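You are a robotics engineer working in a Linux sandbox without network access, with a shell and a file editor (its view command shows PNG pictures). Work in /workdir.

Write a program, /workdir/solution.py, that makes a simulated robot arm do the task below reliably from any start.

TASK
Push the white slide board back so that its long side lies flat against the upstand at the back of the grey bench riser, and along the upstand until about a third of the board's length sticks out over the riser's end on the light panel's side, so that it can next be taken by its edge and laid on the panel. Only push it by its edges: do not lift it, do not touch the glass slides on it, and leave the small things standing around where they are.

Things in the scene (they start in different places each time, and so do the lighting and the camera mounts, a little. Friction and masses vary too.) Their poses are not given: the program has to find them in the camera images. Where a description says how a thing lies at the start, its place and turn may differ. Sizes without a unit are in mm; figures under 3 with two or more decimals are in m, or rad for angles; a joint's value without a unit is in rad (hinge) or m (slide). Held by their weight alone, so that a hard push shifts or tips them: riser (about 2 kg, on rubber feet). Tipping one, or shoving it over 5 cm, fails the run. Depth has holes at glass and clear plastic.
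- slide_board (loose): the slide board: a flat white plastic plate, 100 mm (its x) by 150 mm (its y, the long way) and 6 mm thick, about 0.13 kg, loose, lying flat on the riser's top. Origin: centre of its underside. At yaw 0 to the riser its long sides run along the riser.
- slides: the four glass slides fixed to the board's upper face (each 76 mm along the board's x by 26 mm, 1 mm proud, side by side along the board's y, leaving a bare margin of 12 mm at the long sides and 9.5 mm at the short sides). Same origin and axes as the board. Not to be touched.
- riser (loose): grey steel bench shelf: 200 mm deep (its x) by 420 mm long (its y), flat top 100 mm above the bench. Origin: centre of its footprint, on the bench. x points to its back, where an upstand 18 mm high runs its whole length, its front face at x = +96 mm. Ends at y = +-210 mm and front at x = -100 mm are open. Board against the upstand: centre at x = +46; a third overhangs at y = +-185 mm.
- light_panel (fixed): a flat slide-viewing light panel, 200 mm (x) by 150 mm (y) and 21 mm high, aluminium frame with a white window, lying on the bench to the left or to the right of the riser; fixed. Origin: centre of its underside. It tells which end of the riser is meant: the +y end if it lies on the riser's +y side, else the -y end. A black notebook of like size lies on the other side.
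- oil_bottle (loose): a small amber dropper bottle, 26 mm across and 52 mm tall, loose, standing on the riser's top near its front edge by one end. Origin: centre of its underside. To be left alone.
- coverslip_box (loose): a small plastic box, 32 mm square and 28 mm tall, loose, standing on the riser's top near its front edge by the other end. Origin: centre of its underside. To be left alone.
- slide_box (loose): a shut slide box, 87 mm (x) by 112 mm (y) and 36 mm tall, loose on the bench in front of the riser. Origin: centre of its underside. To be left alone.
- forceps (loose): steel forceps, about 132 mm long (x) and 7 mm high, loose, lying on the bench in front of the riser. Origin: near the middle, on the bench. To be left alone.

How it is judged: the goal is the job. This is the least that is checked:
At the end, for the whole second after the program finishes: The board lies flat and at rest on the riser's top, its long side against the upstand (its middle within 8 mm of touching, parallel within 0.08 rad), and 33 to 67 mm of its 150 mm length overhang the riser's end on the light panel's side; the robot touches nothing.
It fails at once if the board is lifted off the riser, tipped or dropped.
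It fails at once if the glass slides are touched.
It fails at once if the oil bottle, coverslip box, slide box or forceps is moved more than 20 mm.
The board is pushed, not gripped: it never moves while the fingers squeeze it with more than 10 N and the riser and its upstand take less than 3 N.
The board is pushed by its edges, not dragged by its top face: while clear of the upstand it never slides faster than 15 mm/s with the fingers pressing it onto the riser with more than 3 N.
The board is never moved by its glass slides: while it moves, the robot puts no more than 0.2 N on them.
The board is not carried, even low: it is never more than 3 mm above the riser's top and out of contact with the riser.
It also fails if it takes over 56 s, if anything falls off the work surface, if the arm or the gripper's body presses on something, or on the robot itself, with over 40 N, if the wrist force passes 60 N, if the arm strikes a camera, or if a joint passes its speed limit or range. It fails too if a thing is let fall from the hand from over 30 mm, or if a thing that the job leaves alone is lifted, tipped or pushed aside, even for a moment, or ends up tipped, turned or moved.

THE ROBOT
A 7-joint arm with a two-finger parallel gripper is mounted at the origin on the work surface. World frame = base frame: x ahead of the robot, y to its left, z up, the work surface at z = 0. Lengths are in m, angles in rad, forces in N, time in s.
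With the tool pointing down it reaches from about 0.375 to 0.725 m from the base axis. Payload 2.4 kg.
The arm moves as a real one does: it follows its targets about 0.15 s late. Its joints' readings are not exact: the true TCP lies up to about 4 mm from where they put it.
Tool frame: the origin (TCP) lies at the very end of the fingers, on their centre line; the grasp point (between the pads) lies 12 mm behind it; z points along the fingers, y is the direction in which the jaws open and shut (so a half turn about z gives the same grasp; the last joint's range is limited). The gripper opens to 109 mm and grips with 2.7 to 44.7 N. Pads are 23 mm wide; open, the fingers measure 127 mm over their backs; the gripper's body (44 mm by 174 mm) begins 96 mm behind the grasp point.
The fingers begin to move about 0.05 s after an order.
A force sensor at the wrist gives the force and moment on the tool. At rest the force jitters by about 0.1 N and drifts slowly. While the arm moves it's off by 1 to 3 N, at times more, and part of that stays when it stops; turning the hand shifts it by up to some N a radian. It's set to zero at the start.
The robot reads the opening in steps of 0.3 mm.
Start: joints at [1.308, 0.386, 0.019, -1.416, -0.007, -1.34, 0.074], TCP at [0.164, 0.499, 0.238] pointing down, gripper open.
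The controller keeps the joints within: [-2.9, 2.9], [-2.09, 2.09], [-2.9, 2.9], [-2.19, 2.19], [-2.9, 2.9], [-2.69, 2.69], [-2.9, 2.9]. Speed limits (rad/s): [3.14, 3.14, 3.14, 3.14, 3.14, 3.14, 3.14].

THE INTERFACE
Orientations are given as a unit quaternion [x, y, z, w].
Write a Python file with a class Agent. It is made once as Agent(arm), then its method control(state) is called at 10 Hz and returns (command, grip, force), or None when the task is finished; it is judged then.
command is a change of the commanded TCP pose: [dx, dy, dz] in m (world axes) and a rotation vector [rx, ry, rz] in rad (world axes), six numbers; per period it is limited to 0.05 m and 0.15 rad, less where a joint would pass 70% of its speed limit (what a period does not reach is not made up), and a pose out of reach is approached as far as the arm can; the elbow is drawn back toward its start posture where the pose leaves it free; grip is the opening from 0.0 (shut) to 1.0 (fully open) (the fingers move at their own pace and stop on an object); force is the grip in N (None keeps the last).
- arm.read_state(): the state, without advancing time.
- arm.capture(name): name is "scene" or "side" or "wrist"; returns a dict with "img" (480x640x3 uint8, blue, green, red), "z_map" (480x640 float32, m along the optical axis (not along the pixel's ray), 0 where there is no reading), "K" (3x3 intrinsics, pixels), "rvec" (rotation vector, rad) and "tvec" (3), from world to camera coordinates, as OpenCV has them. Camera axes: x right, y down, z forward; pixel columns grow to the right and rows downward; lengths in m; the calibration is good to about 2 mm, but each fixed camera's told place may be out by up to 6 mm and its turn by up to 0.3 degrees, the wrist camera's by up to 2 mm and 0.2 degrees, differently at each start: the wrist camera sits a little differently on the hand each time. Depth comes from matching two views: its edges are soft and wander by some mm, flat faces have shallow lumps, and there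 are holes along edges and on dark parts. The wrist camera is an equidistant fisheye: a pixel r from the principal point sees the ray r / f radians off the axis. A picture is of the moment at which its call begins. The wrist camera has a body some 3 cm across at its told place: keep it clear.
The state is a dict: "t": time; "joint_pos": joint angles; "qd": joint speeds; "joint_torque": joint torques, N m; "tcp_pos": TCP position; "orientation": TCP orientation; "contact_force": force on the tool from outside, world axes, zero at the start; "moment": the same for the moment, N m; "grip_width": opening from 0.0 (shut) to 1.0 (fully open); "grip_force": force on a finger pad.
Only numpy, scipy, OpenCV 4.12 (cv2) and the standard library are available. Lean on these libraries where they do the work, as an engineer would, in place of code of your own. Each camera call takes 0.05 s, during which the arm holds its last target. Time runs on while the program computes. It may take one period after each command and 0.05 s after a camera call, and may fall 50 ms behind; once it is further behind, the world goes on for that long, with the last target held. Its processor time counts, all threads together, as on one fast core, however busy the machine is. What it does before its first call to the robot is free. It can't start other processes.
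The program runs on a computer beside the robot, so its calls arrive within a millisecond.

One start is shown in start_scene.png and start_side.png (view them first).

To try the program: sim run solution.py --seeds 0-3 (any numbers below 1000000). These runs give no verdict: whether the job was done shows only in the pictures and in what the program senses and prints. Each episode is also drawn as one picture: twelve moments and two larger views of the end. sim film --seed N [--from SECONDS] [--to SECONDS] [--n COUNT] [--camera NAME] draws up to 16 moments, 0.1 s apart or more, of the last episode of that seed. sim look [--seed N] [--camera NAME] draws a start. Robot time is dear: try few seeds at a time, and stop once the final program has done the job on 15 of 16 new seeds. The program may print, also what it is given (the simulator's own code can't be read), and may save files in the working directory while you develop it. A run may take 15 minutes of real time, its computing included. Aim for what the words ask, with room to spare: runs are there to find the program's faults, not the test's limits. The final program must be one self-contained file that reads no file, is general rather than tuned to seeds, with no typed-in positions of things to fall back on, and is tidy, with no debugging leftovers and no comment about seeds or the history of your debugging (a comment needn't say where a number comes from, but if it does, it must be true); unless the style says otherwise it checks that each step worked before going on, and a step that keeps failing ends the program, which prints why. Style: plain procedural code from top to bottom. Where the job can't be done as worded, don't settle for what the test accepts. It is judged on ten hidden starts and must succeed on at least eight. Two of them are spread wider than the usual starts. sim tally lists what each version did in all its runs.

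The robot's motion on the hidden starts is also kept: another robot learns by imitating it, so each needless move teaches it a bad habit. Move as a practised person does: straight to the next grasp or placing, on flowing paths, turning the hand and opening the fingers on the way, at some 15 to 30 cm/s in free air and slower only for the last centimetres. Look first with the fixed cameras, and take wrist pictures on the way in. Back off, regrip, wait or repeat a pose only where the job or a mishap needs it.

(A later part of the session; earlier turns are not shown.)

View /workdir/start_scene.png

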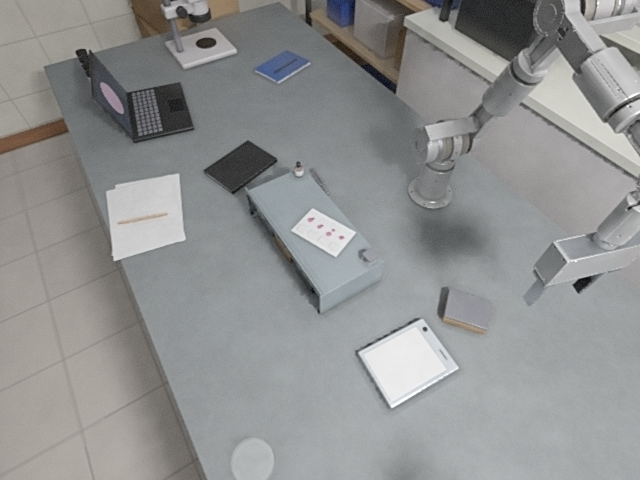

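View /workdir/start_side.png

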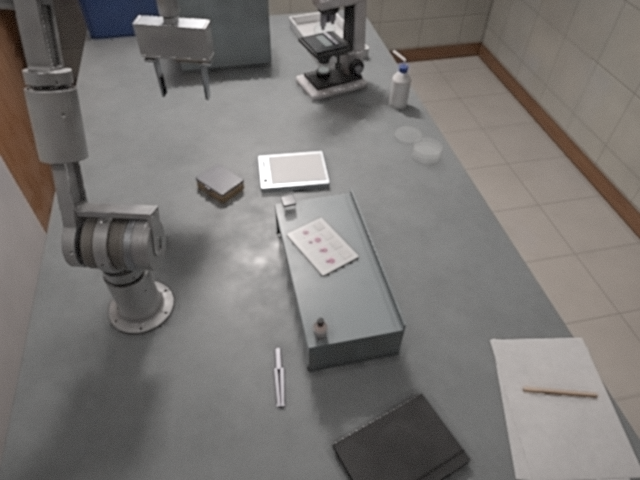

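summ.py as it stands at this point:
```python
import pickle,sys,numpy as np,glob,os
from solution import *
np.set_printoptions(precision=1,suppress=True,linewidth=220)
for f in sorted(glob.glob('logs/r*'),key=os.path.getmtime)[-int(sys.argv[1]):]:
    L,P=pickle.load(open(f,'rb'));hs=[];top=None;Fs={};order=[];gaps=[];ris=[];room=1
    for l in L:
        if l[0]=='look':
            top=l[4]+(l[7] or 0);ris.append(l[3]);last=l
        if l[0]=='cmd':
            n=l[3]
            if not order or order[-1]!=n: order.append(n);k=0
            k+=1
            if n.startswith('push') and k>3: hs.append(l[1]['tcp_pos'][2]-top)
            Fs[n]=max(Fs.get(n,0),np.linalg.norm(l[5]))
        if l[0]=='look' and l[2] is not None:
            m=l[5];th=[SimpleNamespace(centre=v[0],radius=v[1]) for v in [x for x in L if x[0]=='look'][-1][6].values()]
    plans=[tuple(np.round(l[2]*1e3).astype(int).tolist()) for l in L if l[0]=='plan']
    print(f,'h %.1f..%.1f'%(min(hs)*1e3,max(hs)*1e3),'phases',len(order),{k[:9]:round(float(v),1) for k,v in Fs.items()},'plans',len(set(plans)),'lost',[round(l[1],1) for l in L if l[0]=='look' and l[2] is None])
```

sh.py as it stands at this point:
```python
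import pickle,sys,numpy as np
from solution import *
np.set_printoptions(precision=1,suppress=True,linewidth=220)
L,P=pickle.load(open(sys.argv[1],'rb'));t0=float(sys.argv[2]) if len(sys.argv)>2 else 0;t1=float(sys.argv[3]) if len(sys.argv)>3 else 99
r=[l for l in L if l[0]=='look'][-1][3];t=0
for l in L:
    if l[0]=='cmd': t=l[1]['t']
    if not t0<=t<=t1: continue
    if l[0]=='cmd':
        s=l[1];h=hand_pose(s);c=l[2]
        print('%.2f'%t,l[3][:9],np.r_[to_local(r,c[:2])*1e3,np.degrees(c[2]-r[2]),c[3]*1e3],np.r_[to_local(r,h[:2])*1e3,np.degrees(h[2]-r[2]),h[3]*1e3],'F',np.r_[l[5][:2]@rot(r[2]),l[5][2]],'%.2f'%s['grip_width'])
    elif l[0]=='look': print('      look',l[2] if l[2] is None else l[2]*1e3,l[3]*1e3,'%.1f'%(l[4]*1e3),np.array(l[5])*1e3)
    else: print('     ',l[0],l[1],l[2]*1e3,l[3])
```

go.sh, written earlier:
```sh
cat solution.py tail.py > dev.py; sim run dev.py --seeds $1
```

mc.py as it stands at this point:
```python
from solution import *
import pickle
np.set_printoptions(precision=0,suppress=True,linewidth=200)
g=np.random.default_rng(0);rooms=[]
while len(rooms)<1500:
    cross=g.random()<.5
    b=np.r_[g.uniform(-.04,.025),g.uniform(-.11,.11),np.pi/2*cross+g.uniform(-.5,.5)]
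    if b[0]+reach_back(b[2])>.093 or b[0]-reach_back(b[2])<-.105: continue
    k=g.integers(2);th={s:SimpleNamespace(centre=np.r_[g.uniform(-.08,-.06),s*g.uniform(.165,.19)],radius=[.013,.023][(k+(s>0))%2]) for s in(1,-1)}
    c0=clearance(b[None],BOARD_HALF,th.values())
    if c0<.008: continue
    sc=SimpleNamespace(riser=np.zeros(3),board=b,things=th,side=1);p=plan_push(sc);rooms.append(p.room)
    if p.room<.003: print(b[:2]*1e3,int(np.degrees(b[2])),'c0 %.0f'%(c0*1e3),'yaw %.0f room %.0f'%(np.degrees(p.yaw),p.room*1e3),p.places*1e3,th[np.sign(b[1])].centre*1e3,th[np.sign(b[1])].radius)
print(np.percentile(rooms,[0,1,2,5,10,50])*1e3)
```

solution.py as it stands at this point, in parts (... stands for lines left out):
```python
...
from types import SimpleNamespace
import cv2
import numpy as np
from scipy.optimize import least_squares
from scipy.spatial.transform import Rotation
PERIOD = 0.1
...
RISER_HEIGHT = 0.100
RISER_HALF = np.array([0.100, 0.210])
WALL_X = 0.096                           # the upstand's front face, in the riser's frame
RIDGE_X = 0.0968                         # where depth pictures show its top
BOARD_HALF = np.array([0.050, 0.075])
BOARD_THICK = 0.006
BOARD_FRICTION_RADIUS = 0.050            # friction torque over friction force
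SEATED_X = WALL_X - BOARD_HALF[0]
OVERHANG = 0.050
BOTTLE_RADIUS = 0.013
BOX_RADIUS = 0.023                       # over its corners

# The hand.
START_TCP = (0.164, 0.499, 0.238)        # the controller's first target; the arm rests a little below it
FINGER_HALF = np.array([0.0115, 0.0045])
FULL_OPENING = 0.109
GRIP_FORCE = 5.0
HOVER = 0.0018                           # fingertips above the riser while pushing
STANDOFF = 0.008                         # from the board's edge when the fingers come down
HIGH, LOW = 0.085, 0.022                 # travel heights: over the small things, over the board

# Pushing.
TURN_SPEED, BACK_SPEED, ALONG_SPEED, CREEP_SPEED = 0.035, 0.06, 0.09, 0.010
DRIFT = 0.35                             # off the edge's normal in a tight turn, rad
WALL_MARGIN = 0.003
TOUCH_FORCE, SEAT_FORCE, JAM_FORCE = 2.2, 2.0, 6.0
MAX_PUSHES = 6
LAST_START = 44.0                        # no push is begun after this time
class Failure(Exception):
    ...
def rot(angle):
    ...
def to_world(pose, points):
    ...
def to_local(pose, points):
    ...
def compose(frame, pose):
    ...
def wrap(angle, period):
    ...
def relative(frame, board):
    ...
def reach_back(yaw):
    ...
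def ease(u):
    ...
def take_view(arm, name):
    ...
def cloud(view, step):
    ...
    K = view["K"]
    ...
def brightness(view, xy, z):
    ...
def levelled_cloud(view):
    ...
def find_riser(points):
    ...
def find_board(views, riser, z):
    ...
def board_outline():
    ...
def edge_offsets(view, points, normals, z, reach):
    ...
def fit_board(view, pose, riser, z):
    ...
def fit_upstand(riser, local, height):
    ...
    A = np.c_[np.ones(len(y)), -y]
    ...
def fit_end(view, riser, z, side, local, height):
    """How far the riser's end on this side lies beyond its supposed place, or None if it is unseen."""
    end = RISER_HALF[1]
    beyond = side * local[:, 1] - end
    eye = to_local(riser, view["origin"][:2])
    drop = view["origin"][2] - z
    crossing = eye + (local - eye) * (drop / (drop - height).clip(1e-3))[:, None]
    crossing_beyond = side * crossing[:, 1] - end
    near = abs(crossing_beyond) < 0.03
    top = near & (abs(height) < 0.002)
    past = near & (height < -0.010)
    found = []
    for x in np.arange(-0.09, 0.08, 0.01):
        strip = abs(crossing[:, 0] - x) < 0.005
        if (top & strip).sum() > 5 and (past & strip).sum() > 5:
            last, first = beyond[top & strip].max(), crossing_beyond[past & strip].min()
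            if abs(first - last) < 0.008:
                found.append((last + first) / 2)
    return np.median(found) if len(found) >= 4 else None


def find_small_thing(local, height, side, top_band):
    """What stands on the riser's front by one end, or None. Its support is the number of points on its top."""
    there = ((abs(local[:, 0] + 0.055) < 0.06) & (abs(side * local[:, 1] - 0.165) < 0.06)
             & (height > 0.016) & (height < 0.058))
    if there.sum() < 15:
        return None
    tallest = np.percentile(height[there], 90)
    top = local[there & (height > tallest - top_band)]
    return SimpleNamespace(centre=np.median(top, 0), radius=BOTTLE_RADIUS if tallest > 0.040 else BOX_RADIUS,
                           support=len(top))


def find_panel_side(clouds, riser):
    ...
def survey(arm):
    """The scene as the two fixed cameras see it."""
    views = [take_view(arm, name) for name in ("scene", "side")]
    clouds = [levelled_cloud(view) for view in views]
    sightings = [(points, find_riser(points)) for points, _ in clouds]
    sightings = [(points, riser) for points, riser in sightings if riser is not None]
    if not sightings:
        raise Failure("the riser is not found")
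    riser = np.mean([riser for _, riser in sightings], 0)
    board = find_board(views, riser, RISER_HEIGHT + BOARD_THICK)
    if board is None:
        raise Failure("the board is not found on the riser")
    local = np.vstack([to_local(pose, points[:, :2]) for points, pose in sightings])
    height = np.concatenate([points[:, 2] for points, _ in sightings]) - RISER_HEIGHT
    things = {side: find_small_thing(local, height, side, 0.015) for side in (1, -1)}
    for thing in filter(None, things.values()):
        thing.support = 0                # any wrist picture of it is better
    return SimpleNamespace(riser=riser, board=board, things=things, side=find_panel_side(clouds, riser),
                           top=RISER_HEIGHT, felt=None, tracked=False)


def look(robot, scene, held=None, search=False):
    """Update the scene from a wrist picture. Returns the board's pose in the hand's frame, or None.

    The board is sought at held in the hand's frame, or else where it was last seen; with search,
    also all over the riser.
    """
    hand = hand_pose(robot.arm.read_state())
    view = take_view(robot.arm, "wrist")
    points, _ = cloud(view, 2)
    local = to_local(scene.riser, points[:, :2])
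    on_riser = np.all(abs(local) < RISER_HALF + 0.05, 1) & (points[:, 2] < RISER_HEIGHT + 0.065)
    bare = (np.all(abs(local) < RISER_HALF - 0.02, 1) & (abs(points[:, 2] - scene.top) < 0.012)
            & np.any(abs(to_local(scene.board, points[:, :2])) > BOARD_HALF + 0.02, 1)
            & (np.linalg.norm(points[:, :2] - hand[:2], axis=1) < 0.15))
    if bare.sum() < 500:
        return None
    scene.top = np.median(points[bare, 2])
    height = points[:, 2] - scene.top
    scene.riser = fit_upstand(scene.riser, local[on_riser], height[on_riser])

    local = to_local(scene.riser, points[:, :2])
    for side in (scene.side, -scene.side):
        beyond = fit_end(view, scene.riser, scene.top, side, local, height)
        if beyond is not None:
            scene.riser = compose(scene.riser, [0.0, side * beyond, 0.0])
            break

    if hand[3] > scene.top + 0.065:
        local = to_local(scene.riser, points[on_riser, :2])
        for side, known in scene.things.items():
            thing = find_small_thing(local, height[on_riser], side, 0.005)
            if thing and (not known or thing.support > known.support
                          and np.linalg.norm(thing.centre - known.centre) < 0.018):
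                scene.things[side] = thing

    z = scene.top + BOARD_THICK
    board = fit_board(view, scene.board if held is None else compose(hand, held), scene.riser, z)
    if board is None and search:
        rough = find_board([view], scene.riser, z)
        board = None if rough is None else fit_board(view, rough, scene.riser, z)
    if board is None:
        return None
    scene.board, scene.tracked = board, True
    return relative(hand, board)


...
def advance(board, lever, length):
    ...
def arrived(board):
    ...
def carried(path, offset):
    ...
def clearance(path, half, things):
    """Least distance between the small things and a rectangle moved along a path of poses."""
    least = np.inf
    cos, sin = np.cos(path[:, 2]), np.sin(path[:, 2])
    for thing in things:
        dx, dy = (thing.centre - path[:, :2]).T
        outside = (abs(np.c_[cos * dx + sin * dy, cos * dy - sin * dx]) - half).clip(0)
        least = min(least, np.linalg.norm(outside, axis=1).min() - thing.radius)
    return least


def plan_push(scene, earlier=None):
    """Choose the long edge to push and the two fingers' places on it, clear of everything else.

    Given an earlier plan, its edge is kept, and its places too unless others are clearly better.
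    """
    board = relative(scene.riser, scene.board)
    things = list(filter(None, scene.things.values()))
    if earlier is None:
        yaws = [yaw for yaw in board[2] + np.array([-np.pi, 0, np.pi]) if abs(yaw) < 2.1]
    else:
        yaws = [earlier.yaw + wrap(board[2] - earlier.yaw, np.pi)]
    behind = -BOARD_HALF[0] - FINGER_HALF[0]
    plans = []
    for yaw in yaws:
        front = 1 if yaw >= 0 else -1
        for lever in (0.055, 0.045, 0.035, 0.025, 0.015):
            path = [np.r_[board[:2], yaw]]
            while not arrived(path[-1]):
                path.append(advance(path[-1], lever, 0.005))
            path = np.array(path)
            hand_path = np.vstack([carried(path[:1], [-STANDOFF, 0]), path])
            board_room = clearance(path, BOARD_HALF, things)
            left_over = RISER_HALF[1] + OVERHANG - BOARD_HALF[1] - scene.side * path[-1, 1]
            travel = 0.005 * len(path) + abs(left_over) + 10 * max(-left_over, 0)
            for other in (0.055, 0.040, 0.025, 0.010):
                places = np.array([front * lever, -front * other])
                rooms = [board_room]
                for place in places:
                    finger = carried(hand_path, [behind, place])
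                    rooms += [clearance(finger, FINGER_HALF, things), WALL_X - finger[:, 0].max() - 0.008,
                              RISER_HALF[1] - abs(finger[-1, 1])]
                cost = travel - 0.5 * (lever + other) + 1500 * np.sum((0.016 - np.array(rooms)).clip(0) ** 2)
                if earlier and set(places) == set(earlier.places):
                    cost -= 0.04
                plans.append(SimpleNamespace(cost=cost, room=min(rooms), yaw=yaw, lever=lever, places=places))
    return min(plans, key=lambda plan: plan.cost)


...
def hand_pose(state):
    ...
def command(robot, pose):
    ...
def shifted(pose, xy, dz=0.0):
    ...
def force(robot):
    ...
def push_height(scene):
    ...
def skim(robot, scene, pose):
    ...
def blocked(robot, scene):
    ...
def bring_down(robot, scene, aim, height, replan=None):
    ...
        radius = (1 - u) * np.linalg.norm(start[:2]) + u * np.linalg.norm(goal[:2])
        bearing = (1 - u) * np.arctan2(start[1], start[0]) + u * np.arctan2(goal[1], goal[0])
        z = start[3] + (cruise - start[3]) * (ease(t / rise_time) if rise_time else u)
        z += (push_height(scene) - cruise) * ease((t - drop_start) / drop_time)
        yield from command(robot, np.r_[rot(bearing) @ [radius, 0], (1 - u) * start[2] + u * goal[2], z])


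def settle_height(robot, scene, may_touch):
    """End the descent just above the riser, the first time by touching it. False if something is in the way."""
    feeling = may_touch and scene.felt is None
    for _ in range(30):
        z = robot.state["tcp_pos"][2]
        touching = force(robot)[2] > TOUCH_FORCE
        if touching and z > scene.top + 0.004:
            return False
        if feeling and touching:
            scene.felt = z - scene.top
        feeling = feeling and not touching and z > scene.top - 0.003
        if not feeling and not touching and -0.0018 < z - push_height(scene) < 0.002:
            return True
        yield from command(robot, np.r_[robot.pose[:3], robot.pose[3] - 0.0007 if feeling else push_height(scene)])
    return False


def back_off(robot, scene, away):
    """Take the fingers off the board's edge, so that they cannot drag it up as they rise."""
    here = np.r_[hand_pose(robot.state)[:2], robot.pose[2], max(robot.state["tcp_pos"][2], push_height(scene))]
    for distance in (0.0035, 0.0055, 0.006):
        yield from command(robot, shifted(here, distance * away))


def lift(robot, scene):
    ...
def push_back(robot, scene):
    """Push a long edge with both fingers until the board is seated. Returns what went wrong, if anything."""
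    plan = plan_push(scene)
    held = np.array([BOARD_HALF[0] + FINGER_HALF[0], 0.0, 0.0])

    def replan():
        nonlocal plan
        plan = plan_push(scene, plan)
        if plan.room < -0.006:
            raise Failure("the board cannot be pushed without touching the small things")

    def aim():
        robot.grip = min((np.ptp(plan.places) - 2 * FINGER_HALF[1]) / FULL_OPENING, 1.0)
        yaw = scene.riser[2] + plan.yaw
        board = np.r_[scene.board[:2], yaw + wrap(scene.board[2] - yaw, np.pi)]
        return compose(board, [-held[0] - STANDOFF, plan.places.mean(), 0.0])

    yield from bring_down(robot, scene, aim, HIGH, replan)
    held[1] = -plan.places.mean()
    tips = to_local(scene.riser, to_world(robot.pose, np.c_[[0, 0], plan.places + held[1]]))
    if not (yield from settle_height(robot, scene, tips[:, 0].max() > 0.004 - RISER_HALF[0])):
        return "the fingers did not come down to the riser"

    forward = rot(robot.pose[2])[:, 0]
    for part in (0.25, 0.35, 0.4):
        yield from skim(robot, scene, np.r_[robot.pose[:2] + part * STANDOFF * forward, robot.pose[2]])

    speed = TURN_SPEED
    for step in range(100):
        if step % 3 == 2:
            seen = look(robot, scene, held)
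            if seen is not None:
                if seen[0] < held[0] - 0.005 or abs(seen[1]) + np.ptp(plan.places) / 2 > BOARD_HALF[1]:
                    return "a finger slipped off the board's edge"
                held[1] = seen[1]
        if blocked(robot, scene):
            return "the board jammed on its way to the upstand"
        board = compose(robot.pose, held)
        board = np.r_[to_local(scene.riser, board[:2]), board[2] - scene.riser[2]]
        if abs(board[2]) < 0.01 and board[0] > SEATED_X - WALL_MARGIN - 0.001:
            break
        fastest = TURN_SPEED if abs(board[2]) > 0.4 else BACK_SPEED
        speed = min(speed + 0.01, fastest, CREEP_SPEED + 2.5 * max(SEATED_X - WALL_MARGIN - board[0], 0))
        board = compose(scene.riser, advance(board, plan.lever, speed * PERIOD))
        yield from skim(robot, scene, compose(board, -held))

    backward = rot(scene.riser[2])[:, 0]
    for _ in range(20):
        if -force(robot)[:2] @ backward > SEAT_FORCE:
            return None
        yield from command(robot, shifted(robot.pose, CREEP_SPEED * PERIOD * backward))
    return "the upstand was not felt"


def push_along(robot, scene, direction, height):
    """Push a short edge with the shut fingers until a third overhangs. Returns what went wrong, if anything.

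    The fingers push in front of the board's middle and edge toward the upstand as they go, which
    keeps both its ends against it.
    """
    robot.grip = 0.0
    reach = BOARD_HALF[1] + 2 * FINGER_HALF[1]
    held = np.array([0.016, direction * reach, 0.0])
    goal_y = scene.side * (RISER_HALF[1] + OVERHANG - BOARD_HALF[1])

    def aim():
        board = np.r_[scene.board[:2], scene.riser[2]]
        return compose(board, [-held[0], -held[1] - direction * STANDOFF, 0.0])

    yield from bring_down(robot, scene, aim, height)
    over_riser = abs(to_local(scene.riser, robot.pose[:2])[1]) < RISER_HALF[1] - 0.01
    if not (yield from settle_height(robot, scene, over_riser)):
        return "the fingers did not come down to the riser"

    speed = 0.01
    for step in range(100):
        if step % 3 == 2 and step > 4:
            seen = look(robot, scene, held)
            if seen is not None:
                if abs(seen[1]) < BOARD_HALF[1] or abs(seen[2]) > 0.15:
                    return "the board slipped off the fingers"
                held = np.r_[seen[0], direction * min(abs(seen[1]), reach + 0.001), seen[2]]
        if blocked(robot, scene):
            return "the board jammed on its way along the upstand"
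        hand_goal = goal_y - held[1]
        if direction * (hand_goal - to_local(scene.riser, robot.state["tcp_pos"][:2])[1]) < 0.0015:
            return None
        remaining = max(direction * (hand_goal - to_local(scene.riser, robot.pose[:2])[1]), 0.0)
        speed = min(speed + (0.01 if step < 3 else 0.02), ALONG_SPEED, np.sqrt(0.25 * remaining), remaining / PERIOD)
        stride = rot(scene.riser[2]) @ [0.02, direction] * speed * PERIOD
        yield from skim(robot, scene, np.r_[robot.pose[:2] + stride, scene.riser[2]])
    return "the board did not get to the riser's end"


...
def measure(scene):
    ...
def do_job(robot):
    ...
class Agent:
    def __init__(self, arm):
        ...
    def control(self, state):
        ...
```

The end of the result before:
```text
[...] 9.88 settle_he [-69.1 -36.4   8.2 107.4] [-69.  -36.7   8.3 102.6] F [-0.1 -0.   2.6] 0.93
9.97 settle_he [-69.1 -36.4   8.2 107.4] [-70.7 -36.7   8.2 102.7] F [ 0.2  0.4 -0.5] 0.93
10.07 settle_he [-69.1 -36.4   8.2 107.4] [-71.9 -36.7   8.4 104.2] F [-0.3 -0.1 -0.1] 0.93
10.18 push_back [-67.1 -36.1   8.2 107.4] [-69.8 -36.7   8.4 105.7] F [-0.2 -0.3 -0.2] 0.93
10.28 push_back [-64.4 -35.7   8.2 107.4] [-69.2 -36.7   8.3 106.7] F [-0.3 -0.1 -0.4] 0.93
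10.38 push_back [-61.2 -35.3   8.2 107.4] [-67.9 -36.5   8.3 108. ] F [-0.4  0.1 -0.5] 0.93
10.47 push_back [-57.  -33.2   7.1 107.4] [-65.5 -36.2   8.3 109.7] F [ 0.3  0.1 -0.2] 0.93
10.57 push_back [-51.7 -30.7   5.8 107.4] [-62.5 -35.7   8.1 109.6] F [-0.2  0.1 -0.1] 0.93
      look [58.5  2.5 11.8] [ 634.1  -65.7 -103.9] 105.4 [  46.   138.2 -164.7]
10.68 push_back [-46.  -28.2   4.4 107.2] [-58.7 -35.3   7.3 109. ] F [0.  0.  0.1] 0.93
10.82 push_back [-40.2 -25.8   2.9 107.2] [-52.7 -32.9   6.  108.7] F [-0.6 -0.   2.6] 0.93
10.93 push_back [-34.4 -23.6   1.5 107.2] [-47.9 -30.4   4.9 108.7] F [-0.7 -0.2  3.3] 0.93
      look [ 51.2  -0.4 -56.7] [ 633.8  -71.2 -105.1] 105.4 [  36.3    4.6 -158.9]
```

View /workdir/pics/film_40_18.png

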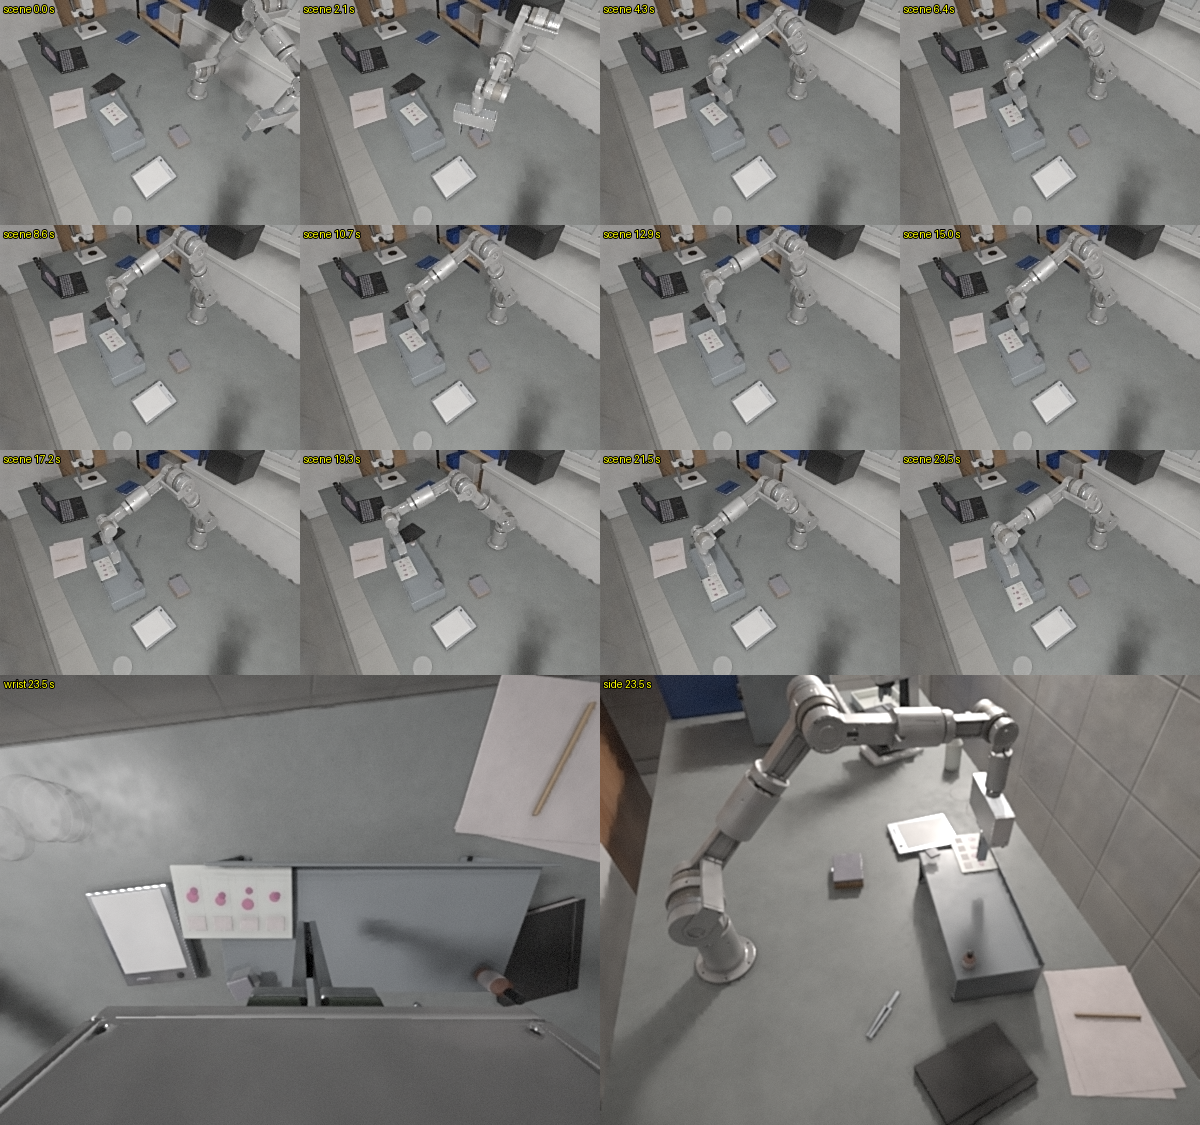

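```bash
cd /workdir; python3 - <<'E'
s=open('solution.py').read()
def rep(a,b):
    global s
    assert s.count(a)==1,(a,s.count(a)); s=s.replace(a,b)
def between(a,b,new):
    global s
    i=s.index(a);j=s.index(b,i);s=s[:i]+new+s[j:]
rep("HOVER = 0.0018","HOVER = 0.0015")
between("def settle_height","def back_off",'''def feel_riser(robot, scene):
    """Sink until the fingertips touch the riser, as the cameras' heights are too rough for so thin a board."""
    for _ in range(25):
        above = robot.state["tcp_pos"][2] - scene.top
        if force(robot)[2] > TOUCH_FORCE:
            if above < 0.004:
                scene.felt = above
            return
        if above < -0.007:
            return
        yield from command(robot, shifted(robot.pose, [0, 0], -0.0008))


def settle_height(robot, scene):
    """End a descent just above the riser, the first time by touching it. False if that does not work."""
    if scene.felt is None:
        yield from feel_riser(robot, scene)
    if scene.felt is None:
        return False
    for _ in range(12):
        error = robot.state["tcp_pos"][2] - push_height(scene)
        touching = force(robot)[2] > TOUCH_FORCE
        if touching and error > 0.002:
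            return False
        if not touching and abs(error) < 0.002:
            return True
        yield from skim(robot, scene, robot.pose[:3])
    return False


''')
rep('''    yield from bring_down(robot, scene, aim, HIGH, replan)
    held[1] = -plan.places.mean()
    tips = to_local(scene.riser, to_world(robot.pose, np.c_[[0, 0], plan.places + held[1]]))
    if not (yield from settle_height(robot, scene, tips[:, 0].max() > 0.004 - RISER_HALF[0])):
        return "the fingers did not come down to the riser"
''','''    def aim_beyond():
        return compose(aim(), [2 * (held[0] + STANDOFF), 0.0, 0.0])

    # A board at the very front leaves no riser under the fingers: then it is felt on the far side.
    tips = to_world(aim(), [[FINGER_HALF[0], place - plan.places.mean()] for place in plan.places])
    off_riser = to_local(scene.riser, tips)[:, 0].max() < 0.005 - RISER_HALF[0]
    for target in (aim_beyond, aim) if off_riser and scene.felt is None else (aim,):
        yield from bring_down(robot, scene, target, HIGH, replan)
        if not (yield from settle_height(robot, scene)):
            return "the fingers did not come down to the riser"
    held[1] = -plan.places.mean()
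''')
rep('''    over_riser = abs(to_local(scene.riser, robot.pose[:2])[1]) < RISER_HALF[1] - 0.01
    if not (yield from settle_height(robot, scene, over_riser)):''','''    if not (yield from settle_height(robot, scene)):''')
rep("held[0] - 0.005 or","held[0] - 0.004 or")
# things in world axes, only the panel's end refines the riser
rep("def find_small_thing(local, height, side, top_band):","def find_small_thing(riser, local, height, side, top_band):")
rep('''    return SimpleNamespace(centre=np.median(top, 0), radius=BOTTLE_RADIUS if tallest > 0.040 else BOX_RADIUS,
                           support=len(top))''','''    return SimpleNamespace(centre=to_world(riser, np.median(top, 0)), support=len(top),
                           radius=BOTTLE_RADIUS if tallest > 0.040 else BOX_RADIUS)''')
rep("find_small_thing(local, height, side, 0.015)","find_small_thing(riser, local, height, side, 0.015)")
between("    for side in (scene.side, -scene.side):","        for side, known",'''    if hand[3] > scene.top + 0.065:
''')
rep("find_small_thing(local, height[on_riser], side, 0.005)","find_small_thing(scene.riser, local[on_riser], height[on_riser], side, 0.005)")
rep('''                scene.things[side] = thing
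''','''                scene.things[side] = thing
    scene.riser = fit_end(view, scene.riser, scene.top, scene.side, local, height)
''')
rep('''    """How far the riser's end on this side lies beyond its supposed place, or None if it is unseen."""''','''    """The riser's pose corrected along its length by its end on this side, if that shows.

    The end lies between the last points on the top and the first rays that cross its plane.
    """''')
rep("    return np.median(found) if len(found) >= 4 else None","    return compose(riser, [0.0, side * np.median(found), 0.0]) if len(found) >= 4 else riser")
rep("things = list(filter(None, scene.things.values()))","things = [(to_local(scene.riser, thing.centre), thing.radius) for thing in scene.things.values() if thing]")
rep('''    for thing in things:
        dx, dy = (thing.centre - path''','''    for centre, radius in things:
        dx, dy = (centre - path''')
rep("min() - thing.radius)","min() - radius)")
rep("np.linalg.norm(thing.centre - known.centre) < 0.018","np.linalg.norm(thing.centre - known.centre) < 0.025")
open('solution.py','w').write(s)
E
sed -i 's/clearance(b\[None\],BOARD_HALF,th.values())/clearance(b[None],BOARD_HALF,[(t.centre,t.radius) for t in th.values()])/' mc.py
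for s in 18 5 13 28; do bash go.sh $s & sleep 1; done; wait; python3 summ.py 4
```

```text
seed 28: ran (13.12 s, 0.12 s of it while the program computed)
  peaks (forces smoothed over 0.04 s; joint_speed as a share of its limit): {'wrist_N': 11.03, 'joint_speed': 0.16}
  printed:
    Done: gap 1.3 mm, turn 0.001 rad, overhang 50.9 mm
    logs/r578_151.pkl yaw -8 room 33 [-55.  55.] side -1 felt 0.002129785381338803 lost looks 0
seed 5: ran (14.31 s, 0.11 s of it while the program computed)
  peaks (forces smoothed over 0.04 s; joint_speed as a share of its limit): {'wrist_N': 10.14, 'joint_speed': 0.16}
  printed:
    Done: gap 1.8 mm, turn 0.002 rad, overhang 49.7 mm
    logs/r511_-13.pkl yaw -10 room 69 [-55.  55.] side 1 felt 0.0019461495438740928 lost looks 0
seed 13: ran (13.97 s, 0.12 s of it while the program computed)
  peaks (forces smoothed over 0.04 s; joint_speed as a share of its limit): {'wrist_N': 6.89, 'joint_speed': 0.16}
  printed:
    Done: gap 0.4 mm, turn -0.001 rad, overhang 50.3 mm
    logs/r628_-11.pkl yaw -13 room 54 [-55.  55.] side 1 felt -0.0021869152634694244 lost looks 0
seed 28 drawn, picture: /workdir/pics/film_46_28.png
1 run
seed 5 drawn, picture: /workdir/pics/film_44_5.png
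1 run
seed 13 drawn, picture: /workdir/pics/film_45_13.png
1 run
seed 18: ran (15.57 s, 0.12 s of it while the program computed)
  peaks (forces smoothed over 0.04 s; joint_speed as a share of its limit): {'wrist_N': 8.09, 'joint_speed': 0.18}
  printed:
    Done: gap 0.6 mm, turn 0.001 rad, overhang 50.4 mm
    logs/r637_-66.pkl yaw 13 room 48 [ 55. -55.] side 1 felt -0.00316451535805784 lost looks 0
seed 18 drawn, picture: /workdir/pics/film_43_18.png
1 run
logs/r578_151.pkl h -0.2..4.8 phases 10 {'bring_dow': 2.7, 'feel_rise': 0.6, 'settle_he': 11.0, 'push_back': 2.5, 'back_off': 7.2, 'push_alon': 4.9, 'lift': 1.1} plans 1 lost []
logs/r511_-13.pkl h 0.3..4.3 phases 10 {'bring_dow': 2.8, 'feel_rise': 1.0, 'settle_he': 11.9, 'push_back': 2.5, 'back_off': 7.5, 'push_alon': 1.0, 'lift': 1.2} plans 1 lost []
logs/r628_-11.pkl h -0.5..3.2 phases 10 {'bring_dow': 2.8, 'feel_rise': 0.6, 'settle_he': 3.3, 'push_back': 1.6, 'back_off': 6.0, 'push_alon': 2.0, 'lift': 1.4} plans 1 lost []
logs/r637_-66.pkl h -0.6..3.7 phases 10 {'bring_dow': 2.5, 'feel_rise': 0.8, 'settle_he': 4.0, 'push_back': 1.6, 'back_off': 7.4, 'push_alon': 3.9, 'lift': 1.0} plans 1 lost []
```

```bash
cd /workdir; python3 sh.py logs/r578_151.pkl 2.8 11| cut -c1-130;  python3 sh.py logs/r637_-66.pkl 9.5 13| cut -c1-130
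```

```text
2.92 bring_dow [-88.6 -39.2  -7.7 132.4] [-89.3 -38.3  -7.2 163.6] F [-1.   1.  -0.8] 0.93
3.02 bring_dow [-88.6 -39.2  -7.7 119.1] [-88.5 -39.2  -7.5 152.3] F [-1.1  0.6 -0.1] 0.93
3.12 bring_dow [-88.6 -39.2  -7.7 108.7] [-88.1 -39.8  -7.6 139. ] F [-0.3  0.  -0.9] 0.93
3.22 bring_dow [-88.6 -39.2  -7.7 102.5] [-88.2 -39.9  -7.6 125.8] F [0.3 0.6 0. ] 0.93
3.32 bring_dow [-88.6 -39.2  -7.7 101.5] [-88.4 -39.8  -7.7 114.5] F [ 0.3 -0.7  0. ] 0.93
3.42 feel_rise [-88.6 -39.2  -7.7 100.7] [-88.6 -39.6  -7.7 106.9] F [ 0.2 -0.3 -0.4] 0.93
3.52 feel_rise [-88.6 -39.2  -7.7  99.9] [-88.5 -39.5  -7.6 103.5] F [ 0.2  0.  -0.2] 0.93
3.62 settle_he [-88.6 -39.2  -7.7 103.7] [-88.4 -39.5  -7.6 102.2] F [-0.7 -0.2  4.4] 0.93
3.72 settle_he [-88.6 -39.2  -7.7 103.7] [-88.4 -39.5  -7.6 102.1] F [-1.7 -0.7 10.8] 0.93
3.82 settle_he [-88.6 -39.2  -7.7 103.7] [-88.4 -39.5  -7.6 102.3] F [-0.  -0.3  3.2] 0.93
3.92 push_back [-86.6 -39.5  -7.7 103.7] [-88.4 -39.5  -7.6 102.4] F [ 0.1 -0.1  0.9] 0.93
4.02 push_back [-83.8 -39.9  -7.7 103.7] [-88.5 -39.5  -7.6 102.5] F [ 0.   0.1 -0.7] 0.93
4.12 push_back [-80.7 -40.3  -7.7 103.7] [-88.4 -39.7  -7.6 102.4] F [-0.1 -0.1  1. ] 0.93
4.22 push_back [-76.3 -41.8  -7.  103.7] [-87.9 -39.5  -7.4 103.2] F [-0.8 -0.  -0.9] 0.93
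4.32 push_back [-71.  -43.6  -6.1 103.7] [-83.6 -39.   -7.4 104.8] F [-0.5 -0.4 -0.3] 0.93
      look [62.2 -0.4  0.1] [ 578.2  147.5 -114.9] 100.7 [  59.3 -125.4  -88.1]
4.42 push_back [-65.2 -45.5  -5.2 104.3] [-79.2 -40.7  -7.2 105.1] F [ 0.2 -0.1 -0.4] 0.93
4.57 push_back [-59.3 -47.3  -4.3 104.3] [-72.2 -43.8  -6.1 104.8] F [-0.6  0.3 -0.9] 0.93
4.67 push_back [-53.4 -49.   -3.3 104.3] [-67.5 -45.   -5.6 104.8] F [ 0.   0.5 -0.5] 0.93
      look [62.3 -0.3  0.1] [ 580.9  147.7 -115.3] 100.7 [ 44.3 -81.  -84.4]
4.77 push_back [-47.5 -50.4  -2.5 104.3] [-61.9 -46.7  -4.6 104.8] F [0.5 0.1 0.2] 0.93
4.92 push_back [-41.6 -51.8  -1.7 104.3] [-54.3 -49.7  -3.4 104.8] F [-0.3  0.6 -0.1] 0.93
5.02 push_back [-35.6 -53.1  -0.9 104.3] [-49.5 -50.8  -2.9 104.8] F [-0.1 -0.5  0.1] 0.93
      look [62.2 -0.3 -0.5] [ 581.   148.3 -113.8] 100.6 [ 26.4 -38.7 -81.7]
5.12 push_back [-30.7 -54.1  -0.2 104.3] [-44.  -51.5  -2.1 104.8] F [-0.5  0.  -0.2] 0.93
5.27 push_back [-27.  -54.5   0.1 104.3] [-36.9 -53.   -1.  104.7] F [0.8 0.4 0.1] 0.93
5.37 push_back [-24.2 -54.5   0.1 104.3] [-32.7 -53.8  -0.5 104.8] F [ 0.1 -0.1  0.3] 0.93
      look [62.3 -0.3 -1. ] [ 581.1  148.  -113.7] 100.5 [ 11.2  -4.2 -81.2]
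5.47 push_back [-22.1 -54.5   0.1 104.2] [-28.7 -54.4  -0.1 104.7] F [ 0.5 -0.  -0.1] 0.93
5.62 push_back [-20.5 -54.5   0.1 104.2] [-24.7 -55.2   0.2 104.7] F [ 0.1 -0.  -0.1] 0.93
5.72 push_back [-19.5 -54.5   0.1 104.2] [-22.8 -55.3   0.2 104.7] F [-0.2 -0.1 -0. ] 0.93
5.82 push_back [-18.5 -54.5   0.1 104.2] [-21.2 -55.1   0.2 104.6] F [-0.1  0.2  0.1] 0.93
5.92 push_back [-17.5 -54.5   0.1 104.2] [-19.9 -54.9   0.2 104.7] F [-0.1 -0.2  0.1] 0.93
6.02 push_back [-16.5 -54.5   0.1 104.2] [-18.9 -54.8   0.1 104.7] F [-0.1 -0.1  0.2] 0.93
6.12 push_back [-15.5 -54.5   0.1 104.2] [-17.9 -54.8   0.1 104.7] F [ 0.2 -0.1  0.1] 0.93
6.22 push_back [-14.5 -54.5   0.1 104.2] [-17.8 -54.7   0.1 104.6] F [-1.9 -0.6  1.4] 0.93
6.32 back_off [-21.2 -54.7   0.1 104.5] [-17.7 -54.7   0.1 104.5] F [-4.  -0.9  2.7] 0.93
6.42 back_off [-23.2 -54.7   0.1 104.5] [-17.7 -54.7   0.1 104.5] F [-5.5 -0.8  4.6] 0.93
6.52 back_off [-23.7 -54.7   0.1 104.5] [-17.8 -54.5   0.1 103.9] F [-0.4  0.   0.3] 0.93
      look [62.5 -0.7 -3.1] [ 581.3  148.  -114.3] 100.6 [  1.   -0.5 -81.1]
6.62 bring_dow [-23.7 -54.7   0.1 107.7] [-18.5 -54.4   0.2 103.8] F [ 1.9  0.7 -1. ] 0.93
6.77 bring_dow [-23.7 -54.7   0.1 114.6] [-22.8 -55.1   0.2 104.5] F [ 0.6  0.2 -0.9] 0.90
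6.87 bring_dow [-23.4 -54.2   0.1 120.8] [-22.5 -54.4   0.2 106.8] F [ 1.7  0.4 -0.7] 0.78
6.97 bring_dow [-20.1 -49.4   0.1 122.6] [-25.6 -54.9   0.2 111.4] F [ 0.2 -0.4 -1. ] 0.65
7.07 bring_dow [-14.1 -40.3   0.1 122.6] [-24.1 -54.3   0.2 117.7] F [ 0.5 -0.2 -0.1] 0.51
7.17 bring_dow [ -6.4 -28.    0.1 122.6] [-20.8 -52.1   0.  122.4] F [-0.2  0.5  0.6] 0.38
7.27 bring_dow [  2.  -13.7   0.1 122.6] [-14.5 -47.5  -0.3 124.9] F [ 0.4 -0.3  0.7] 0.24
7.37 bring_dow [ 10.2   1.2   0.1 122.6] [ -8.1 -35.5  -0.2 124.8] F [ 0.1  0.4 -0.1] 0.11
7.47 bring_dow [ 17.5  15.4   0.1 122.6] [ -0.3 -22.3  -0.2 124.8] F [ 1.1 -0.3 -1.4] 0.02
7.57 bring_dow [ 23.3  27.2   0.1 122.3] [  7.8  -7.9  -0.2 124.8] F [-0.2 -0.4 -0. ] 0.01
7.67 bring_dow [ 26.9  34.9   0.1 119. ] [ 16.2   6.8  -0.2 124.7] F [-0.4  0.2 -0.3] 0.01
7.77 bring_dow [ 27.8  37.1   0.1 113.7] [ 22.3  20.   -0.1 124.2] F [0.5 0.2 0.5] 0.01
7.87 bring_dow [ 27.8  37.1   0.1 108.3] [ 25.5  31.1   0.1 121.8] F [-0.2  0.1  0. ] 0.01
7.97 bring_dow [ 27.8  37.1   0.1 104.7] [ 26.8  35.7   0.2 117. ] F [-0.3 -0.1 -0.1] 0.01
8.07 bring_dow [ 27.8  37.1   0.1 104.2] [ 28.3  36.9   0.2 112.3] F [-0.3  0.5 -0.3] 0.01
8.17 settle_he [ 27.8  37.1   0.1 104.2] [ 29.   37.7   0.2 108.7] F [-0.2  0.1 -0.5] 0.01
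8.27 settle_he [ 27.8  37.1   0.1 104.2] [ 28.4  38.    0.2 106.3] F [ 0.2  0.2 -0. ] 0.01
8.37 push_alon [ 27.9  35.1   0.1 104.2] [ 28.1  38.    0.2 105.5] F [ 0.1  0.4 -0.3] 0.01
8.47 push_alon [ 28.   32.1   0.1 104.2] [ 28.   37.5   0.2 105. ] F [ 0.5 -0.1 -0.2] 0.01
8.57 push_alon [ 28.   28.1   0.1 104.2] [ 27.9  35.9   0.1 104.1] F [ 0.6 -0.  -0.1] 0.01
8.67 push_alon [ 28.2  22.1   0.1 104.2] [ 27.7  33.4   0.2 102.8] F [-0.5  1.6  4.6] 0.01
8.77 push_alon [ 28.3  14.1   0.1 104.2] [ 27.9  30.4   0.3 102.9] F [-0.   2.4  0.5] 0.01
      look [ 15.8 -84.2   0.1] [ 581.5  148.  -114.7] 101.0 [  1.4   2.8 -76.2]
8.87 push_alon [ 28.5   5.1   0.1 104.6] [ 27.7  24.3   0.2 103. ] F [-0.5  0.4 -0.6] 0.01
9.02 push_alon [ 28.7  -3.9   0.1 104.6] [ 28.4  14.5   0.  103.8] F [ 0.1 -0.1 -0.5] 0.01
9.12 push_alon [ 28.9 -12.9   0.1 104.6] [ 28.3   8.6   0.1 104.4] F [ 0.1  0.7 -0.2] 0.01
      look [ 15.2 -84.2  -1.5] [ 582.   149.8 -115.1] 100.9 [  1.4   0.1 -49.9]
9.22 push_alon [ 29.1 -21.9   0.  104.6] [ 28.6  -0.1   0.1 104.8] F [ 0.  -0.9 -0.7] 0.01
9.37 push_alon [ 29.3 -30.9   0.  104.6] [ 29.  -13.1  -0.1 105.1] F [ 0.5 -0.2  0.4] 0.01
9.47 push_alon [ 29.5 -39.9   0.  104.6] [ 29.1 -20.2  -0.  105.1] F [-0.3 -0.5  0.6] 0.01
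      look [ 14.9 -84.2  -1.9] [ 581.9  148.7 -115.3] 100.9 [  1.3   0.6 -24.6]
9.57 push_alon [ 29.6 -48.9   0.  104.5] [ 29.  -26.6   0.2 105.1] F [-0.2 -0.4 -0.1] 0.01
9.72 push_alon [ 29.8 -57.9   0.  104.5] [ 29.2 -39.2   0.  105.1] F [ 0.1  0.2 -0.5] 0.01
9.82 push_alon [ 30.  -66.9   0.  104.5] [ 29.3 -46.4   0.  105.1] F [-0.6  0.1  0.4] 0.01
      look [ 14.9 -84.3  -1.7] [ 582.2  149.3 -115.4] 100.9 [1.2 0.8 2.7]
9.92 push_alon [ 30.2 -75.9   0.  104.5] [ 29.3 -53.2   0.2 105.1] F [-0.8  0.3  0.1] 0.01
10.07 push_alon [ 30.3 -83.7   0.  104.5] [ 30.1 -66.5  -0.  105. ] F [0.6 0.2 0.2] 0.01
10.17 push_alon [ 30.5 -90.2   0.  104.5] [ 30.3 -73.6  -0.  105. ] F [0.3 0.5 0. ] 0.01
      look [ 14.2 -84.3  -1.9] [ 582.4  149.2 -114.7] 100.8 [ 1.3 -0.8 29.4]
10.27 push_alon [ 30.6 -95.3   0.  104.5] [ 30.3 -79.9   0.1 105. ] F [ 0.2 -0.2 -0.5] 0.01
10.42 push_alon [ 30.7 -98.9   0.  104.5] [ 30.6 -89.5   0.  105. ] F [-0.5 -0.4 -0.3] 0.01
10.52 push_alon [  30.7 -100.5    0.   104.5] [ 30.8 -94.5  -0.  104.9] F [ 0.  -0.4 -0.1] 0.01
      look [ 13.9 -84.2   0.1] [ 582.6  148.2 -115.3] 100.8 [ 1.4 -0.1 46.6]
10.62 push_alon [  30.7 -101.5    0.   104.4] [ 30.8 -98.1   0.  104.9] F [-0.5 -0.2 -0.1] 0.01
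10.77 back_off [ 30.9 -97.6   0.  104.9] [  30.9 -101.1   -0.   104.9] F [ 0.1 -0.3 -0.1] 0.01
10.87 back_off [ 30.9 -95.6   0.  104.9] [  30.9 -101.6   -0.   105. ] F [0.2 0.1 0.1] 0.01
10.97 back_off [ 30.9 -95.1   0.  104.9] [  31.1 -101.4   -0.1  104.9] F [ 0.5 -0.4  0.1] 0.01
      look [ 14.  -86.2   3.8] [ 582.6  148.9 -115.6] 100.8 [ 1.3  0.8 50.9]
9.57 settle_he [  29.9 -111.4   -0.1  103.5] [  31.  -111.8   -0.   108.9] F [-0.2 -0.3 -0.1] 0.01
9.67 settle_he [  29.9 -111.4   -0.1  103.5] [  30.7 -111.3    0.1  105.8] F [ 0.1  0.3 -0.1] 0.01
9.77 push_alon [  29.9 -109.4   -0.1  103.5] [  30.6 -111.2    0.1  104.8] F [-0.3 -0.   0.1] 0.01
9.87 push_alon [  30.  -106.4   -0.1  103.5] [  30.4 -111.2    0.   104.3] F [-0.2 -0.   0.2] 0.01
9.97 push_alon [  30.1 -102.4   -0.1  103.5] [  30.1 -110.6   -0.   103.7] F [0.1 0.1 0.3] 0.01
10.07 push_alon [ 30.2 -96.4  -0.1 103.5] [  29.8 -109.6   -0.2  103.1] F [-0.  -0.9  1.5] 0.01
10.17 push_alon [ 30.4 -88.4  -0.1 103.5] [  29.8 -109.5   -0.3  103.1] F [-0.  -2.7  2.8] 0.01
      look [17.3 85.8  9. ] [ 635.9  -72.1 -103.4] 105.3 [   0.2    0.5 -153.5]
10.27 push_alon [ 30.5 -79.4   0.1 103.7] [  29.2 -105.8   -0.4  103.1] F [-0.2 -3.   1.5] 0.01
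10.42 push_alon [ 30.7 -70.4   0.1 103.7] [ 29.3 -91.2  -0.  103. ] F [-0.5 -2.2  1.4] 0.01
10.52 push_alon [ 30.9 -61.4   0.1 103.7] [ 29.6 -81.8   0.1 103.1] F [-0.  -0.8 -0. ] 0.01
      look [17.2 82.8 -2.5] [ 635.8  -72.1 -104.3] 105.3 [   0.3   -0.3 -122.8]
10.62 push_alon [ 31.1 -52.4   0.  103.6] [ 30.  -72.2   0.1 103.1] F [ 0.3  0.6 -0.6] 0.01
10.77 push_alon [ 31.2 -43.4   0.  103.6] [ 30.8 -58.5   0.3 103.3] F [-0.   0.4 -1.2] 0.01
10.87 push_alon [ 31.4 -34.4   0.  103.6] [ 31.1 -51.9   0.3 103.5] F [ 0.6  0.5 -0.8] 0.01
      look [15.7 82.8  0.3] [ 635.5  -72.3 -104.6] 105.2 [  0.2   2.2 -96.3]
10.97 push_alon [ 31.6 -25.4   0.  103.6] [ 31.2 -46.    0.1 103.7] F [ 0.1  0.2 -1.3] 0.01
11.12 push_alon [ 31.8 -16.4   0.  103.6] [ 31.3 -37.1   0.2 103.9] F [-0.1 -0.2 -0.9] 0.01
11.22 push_alon [ 32.   -7.4   0.  103.6] [ 31.4 -30.1   0.1 104. ] F [-0.3 -0.2 -0.2] 0.01
      look [15.  82.8  0.9] [ 635.5  -71.2 -105.2] 105.2 [  0.3   2.9 -72.5]
11.32 push_alon [ 32.1   1.6  -0.  103.5] [ 31.7 -21.1   0.1 104. ] F [-0.4  0.1  0.1] 0.01
11.47 push_alon [ 32.3  10.6  -0.  103.5] [ 32.1  -8.1   0.2 104. ] F [-0.4  0.7  0.2] 0.01
11.57 push_alon [ 32.5  19.6  -0.  103.5] [ 32.2  -1.3   0.1 104. ] F [0.1 0.7 0.4] 0.01
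      look [14.  82.9  4.3] [ 635.4  -71.  -104.4] 105.2 [  0.4   3.5 -46.1]
11.67 push_alon [ 32.7  28.6   0.  103.5] [ 32.3   5.4  -0.  104.1] F [-0.3 -0.2  0.5] 0.01
11.82 push_alon [ 32.9  37.6   0.  103.5] [ 32.3  18.6   0.1 104. ] F [ 0.3  0.6 -0.1] 0.01
11.92 push_alon [ 33.   46.6   0.  103.5] [ 32.   25.5  -0.  104.1] F [-0.2  0.7 -1.8] 0.01
      look [13.6 83.   0.9] [ 635.1  -70.2 -104.5] 105.2 [  0.3   1.  -19.8]
12.02 push_alon [ 33.2  55.6   0.  103.5] [ 32.5  32.5   0.  105. ] F [ 0.2 -0.4 -0.2] 0.01
12.17 push_alon [ 33.4  64.6   0.  103.5] [ 33.   45.9   0.2 105.7] F [ 0.1 -0.3 -0.3] 0.01
12.27 push_alon [ 33.6  73.6   0.  103.5] [ 33.3  52.9   0.1 105.3] F [-0.6 -0.6  0.3] 0.01
      look [12.2 83.   2.3] [ 635.1  -70.  -105.5] 105.2 [0.5 2.7 6.4]
12.37 push_alon [ 33.8  82.1  -0.  103.5] [ 33.6  58.8  -0.  104.8] F [-0.2 -1.6 -0.1] 0.01
12.52 push_alon [ 33.9  89.2  -0.  103.5] [ 33.8  72.2   0.1 104.3] F [-0.  -0.1 -0.1] 0.01
12.62 push_alon [ 34.   95.   -0.  103.5] [ 33.8  79.1   0.1 104.2] F [ 0.  -0.1 -0. ] 0.01
      look [11.6 83.1  3.6] [ 634.8  -69.9 -105. ] 105.2 [ 0.6  3.3 32.5]
12.72 push_alon [ 34.1  99.3  -0.  103.5] [ 33.9  84.9  -0.  104. ] F [ 0.2 -0.1 -0.2] 0.01
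12.87 push_alon [ 34.2 102.1  -0.  103.5] [ 34.   93.7   0.  103.9] F [ 0.7 -0.3  0. ] 0.01
12.97 push_alon [ 34.2 102.4  -0.  103.5] [ 34.   97.7   0.1 103.9] F [-0.5  0.1  0.6] 0.01
      look [11.4 83.3  0.1] [ 634.8  -70.  -105.6] 105.2 [ 0.8  2.1 48.5]
```

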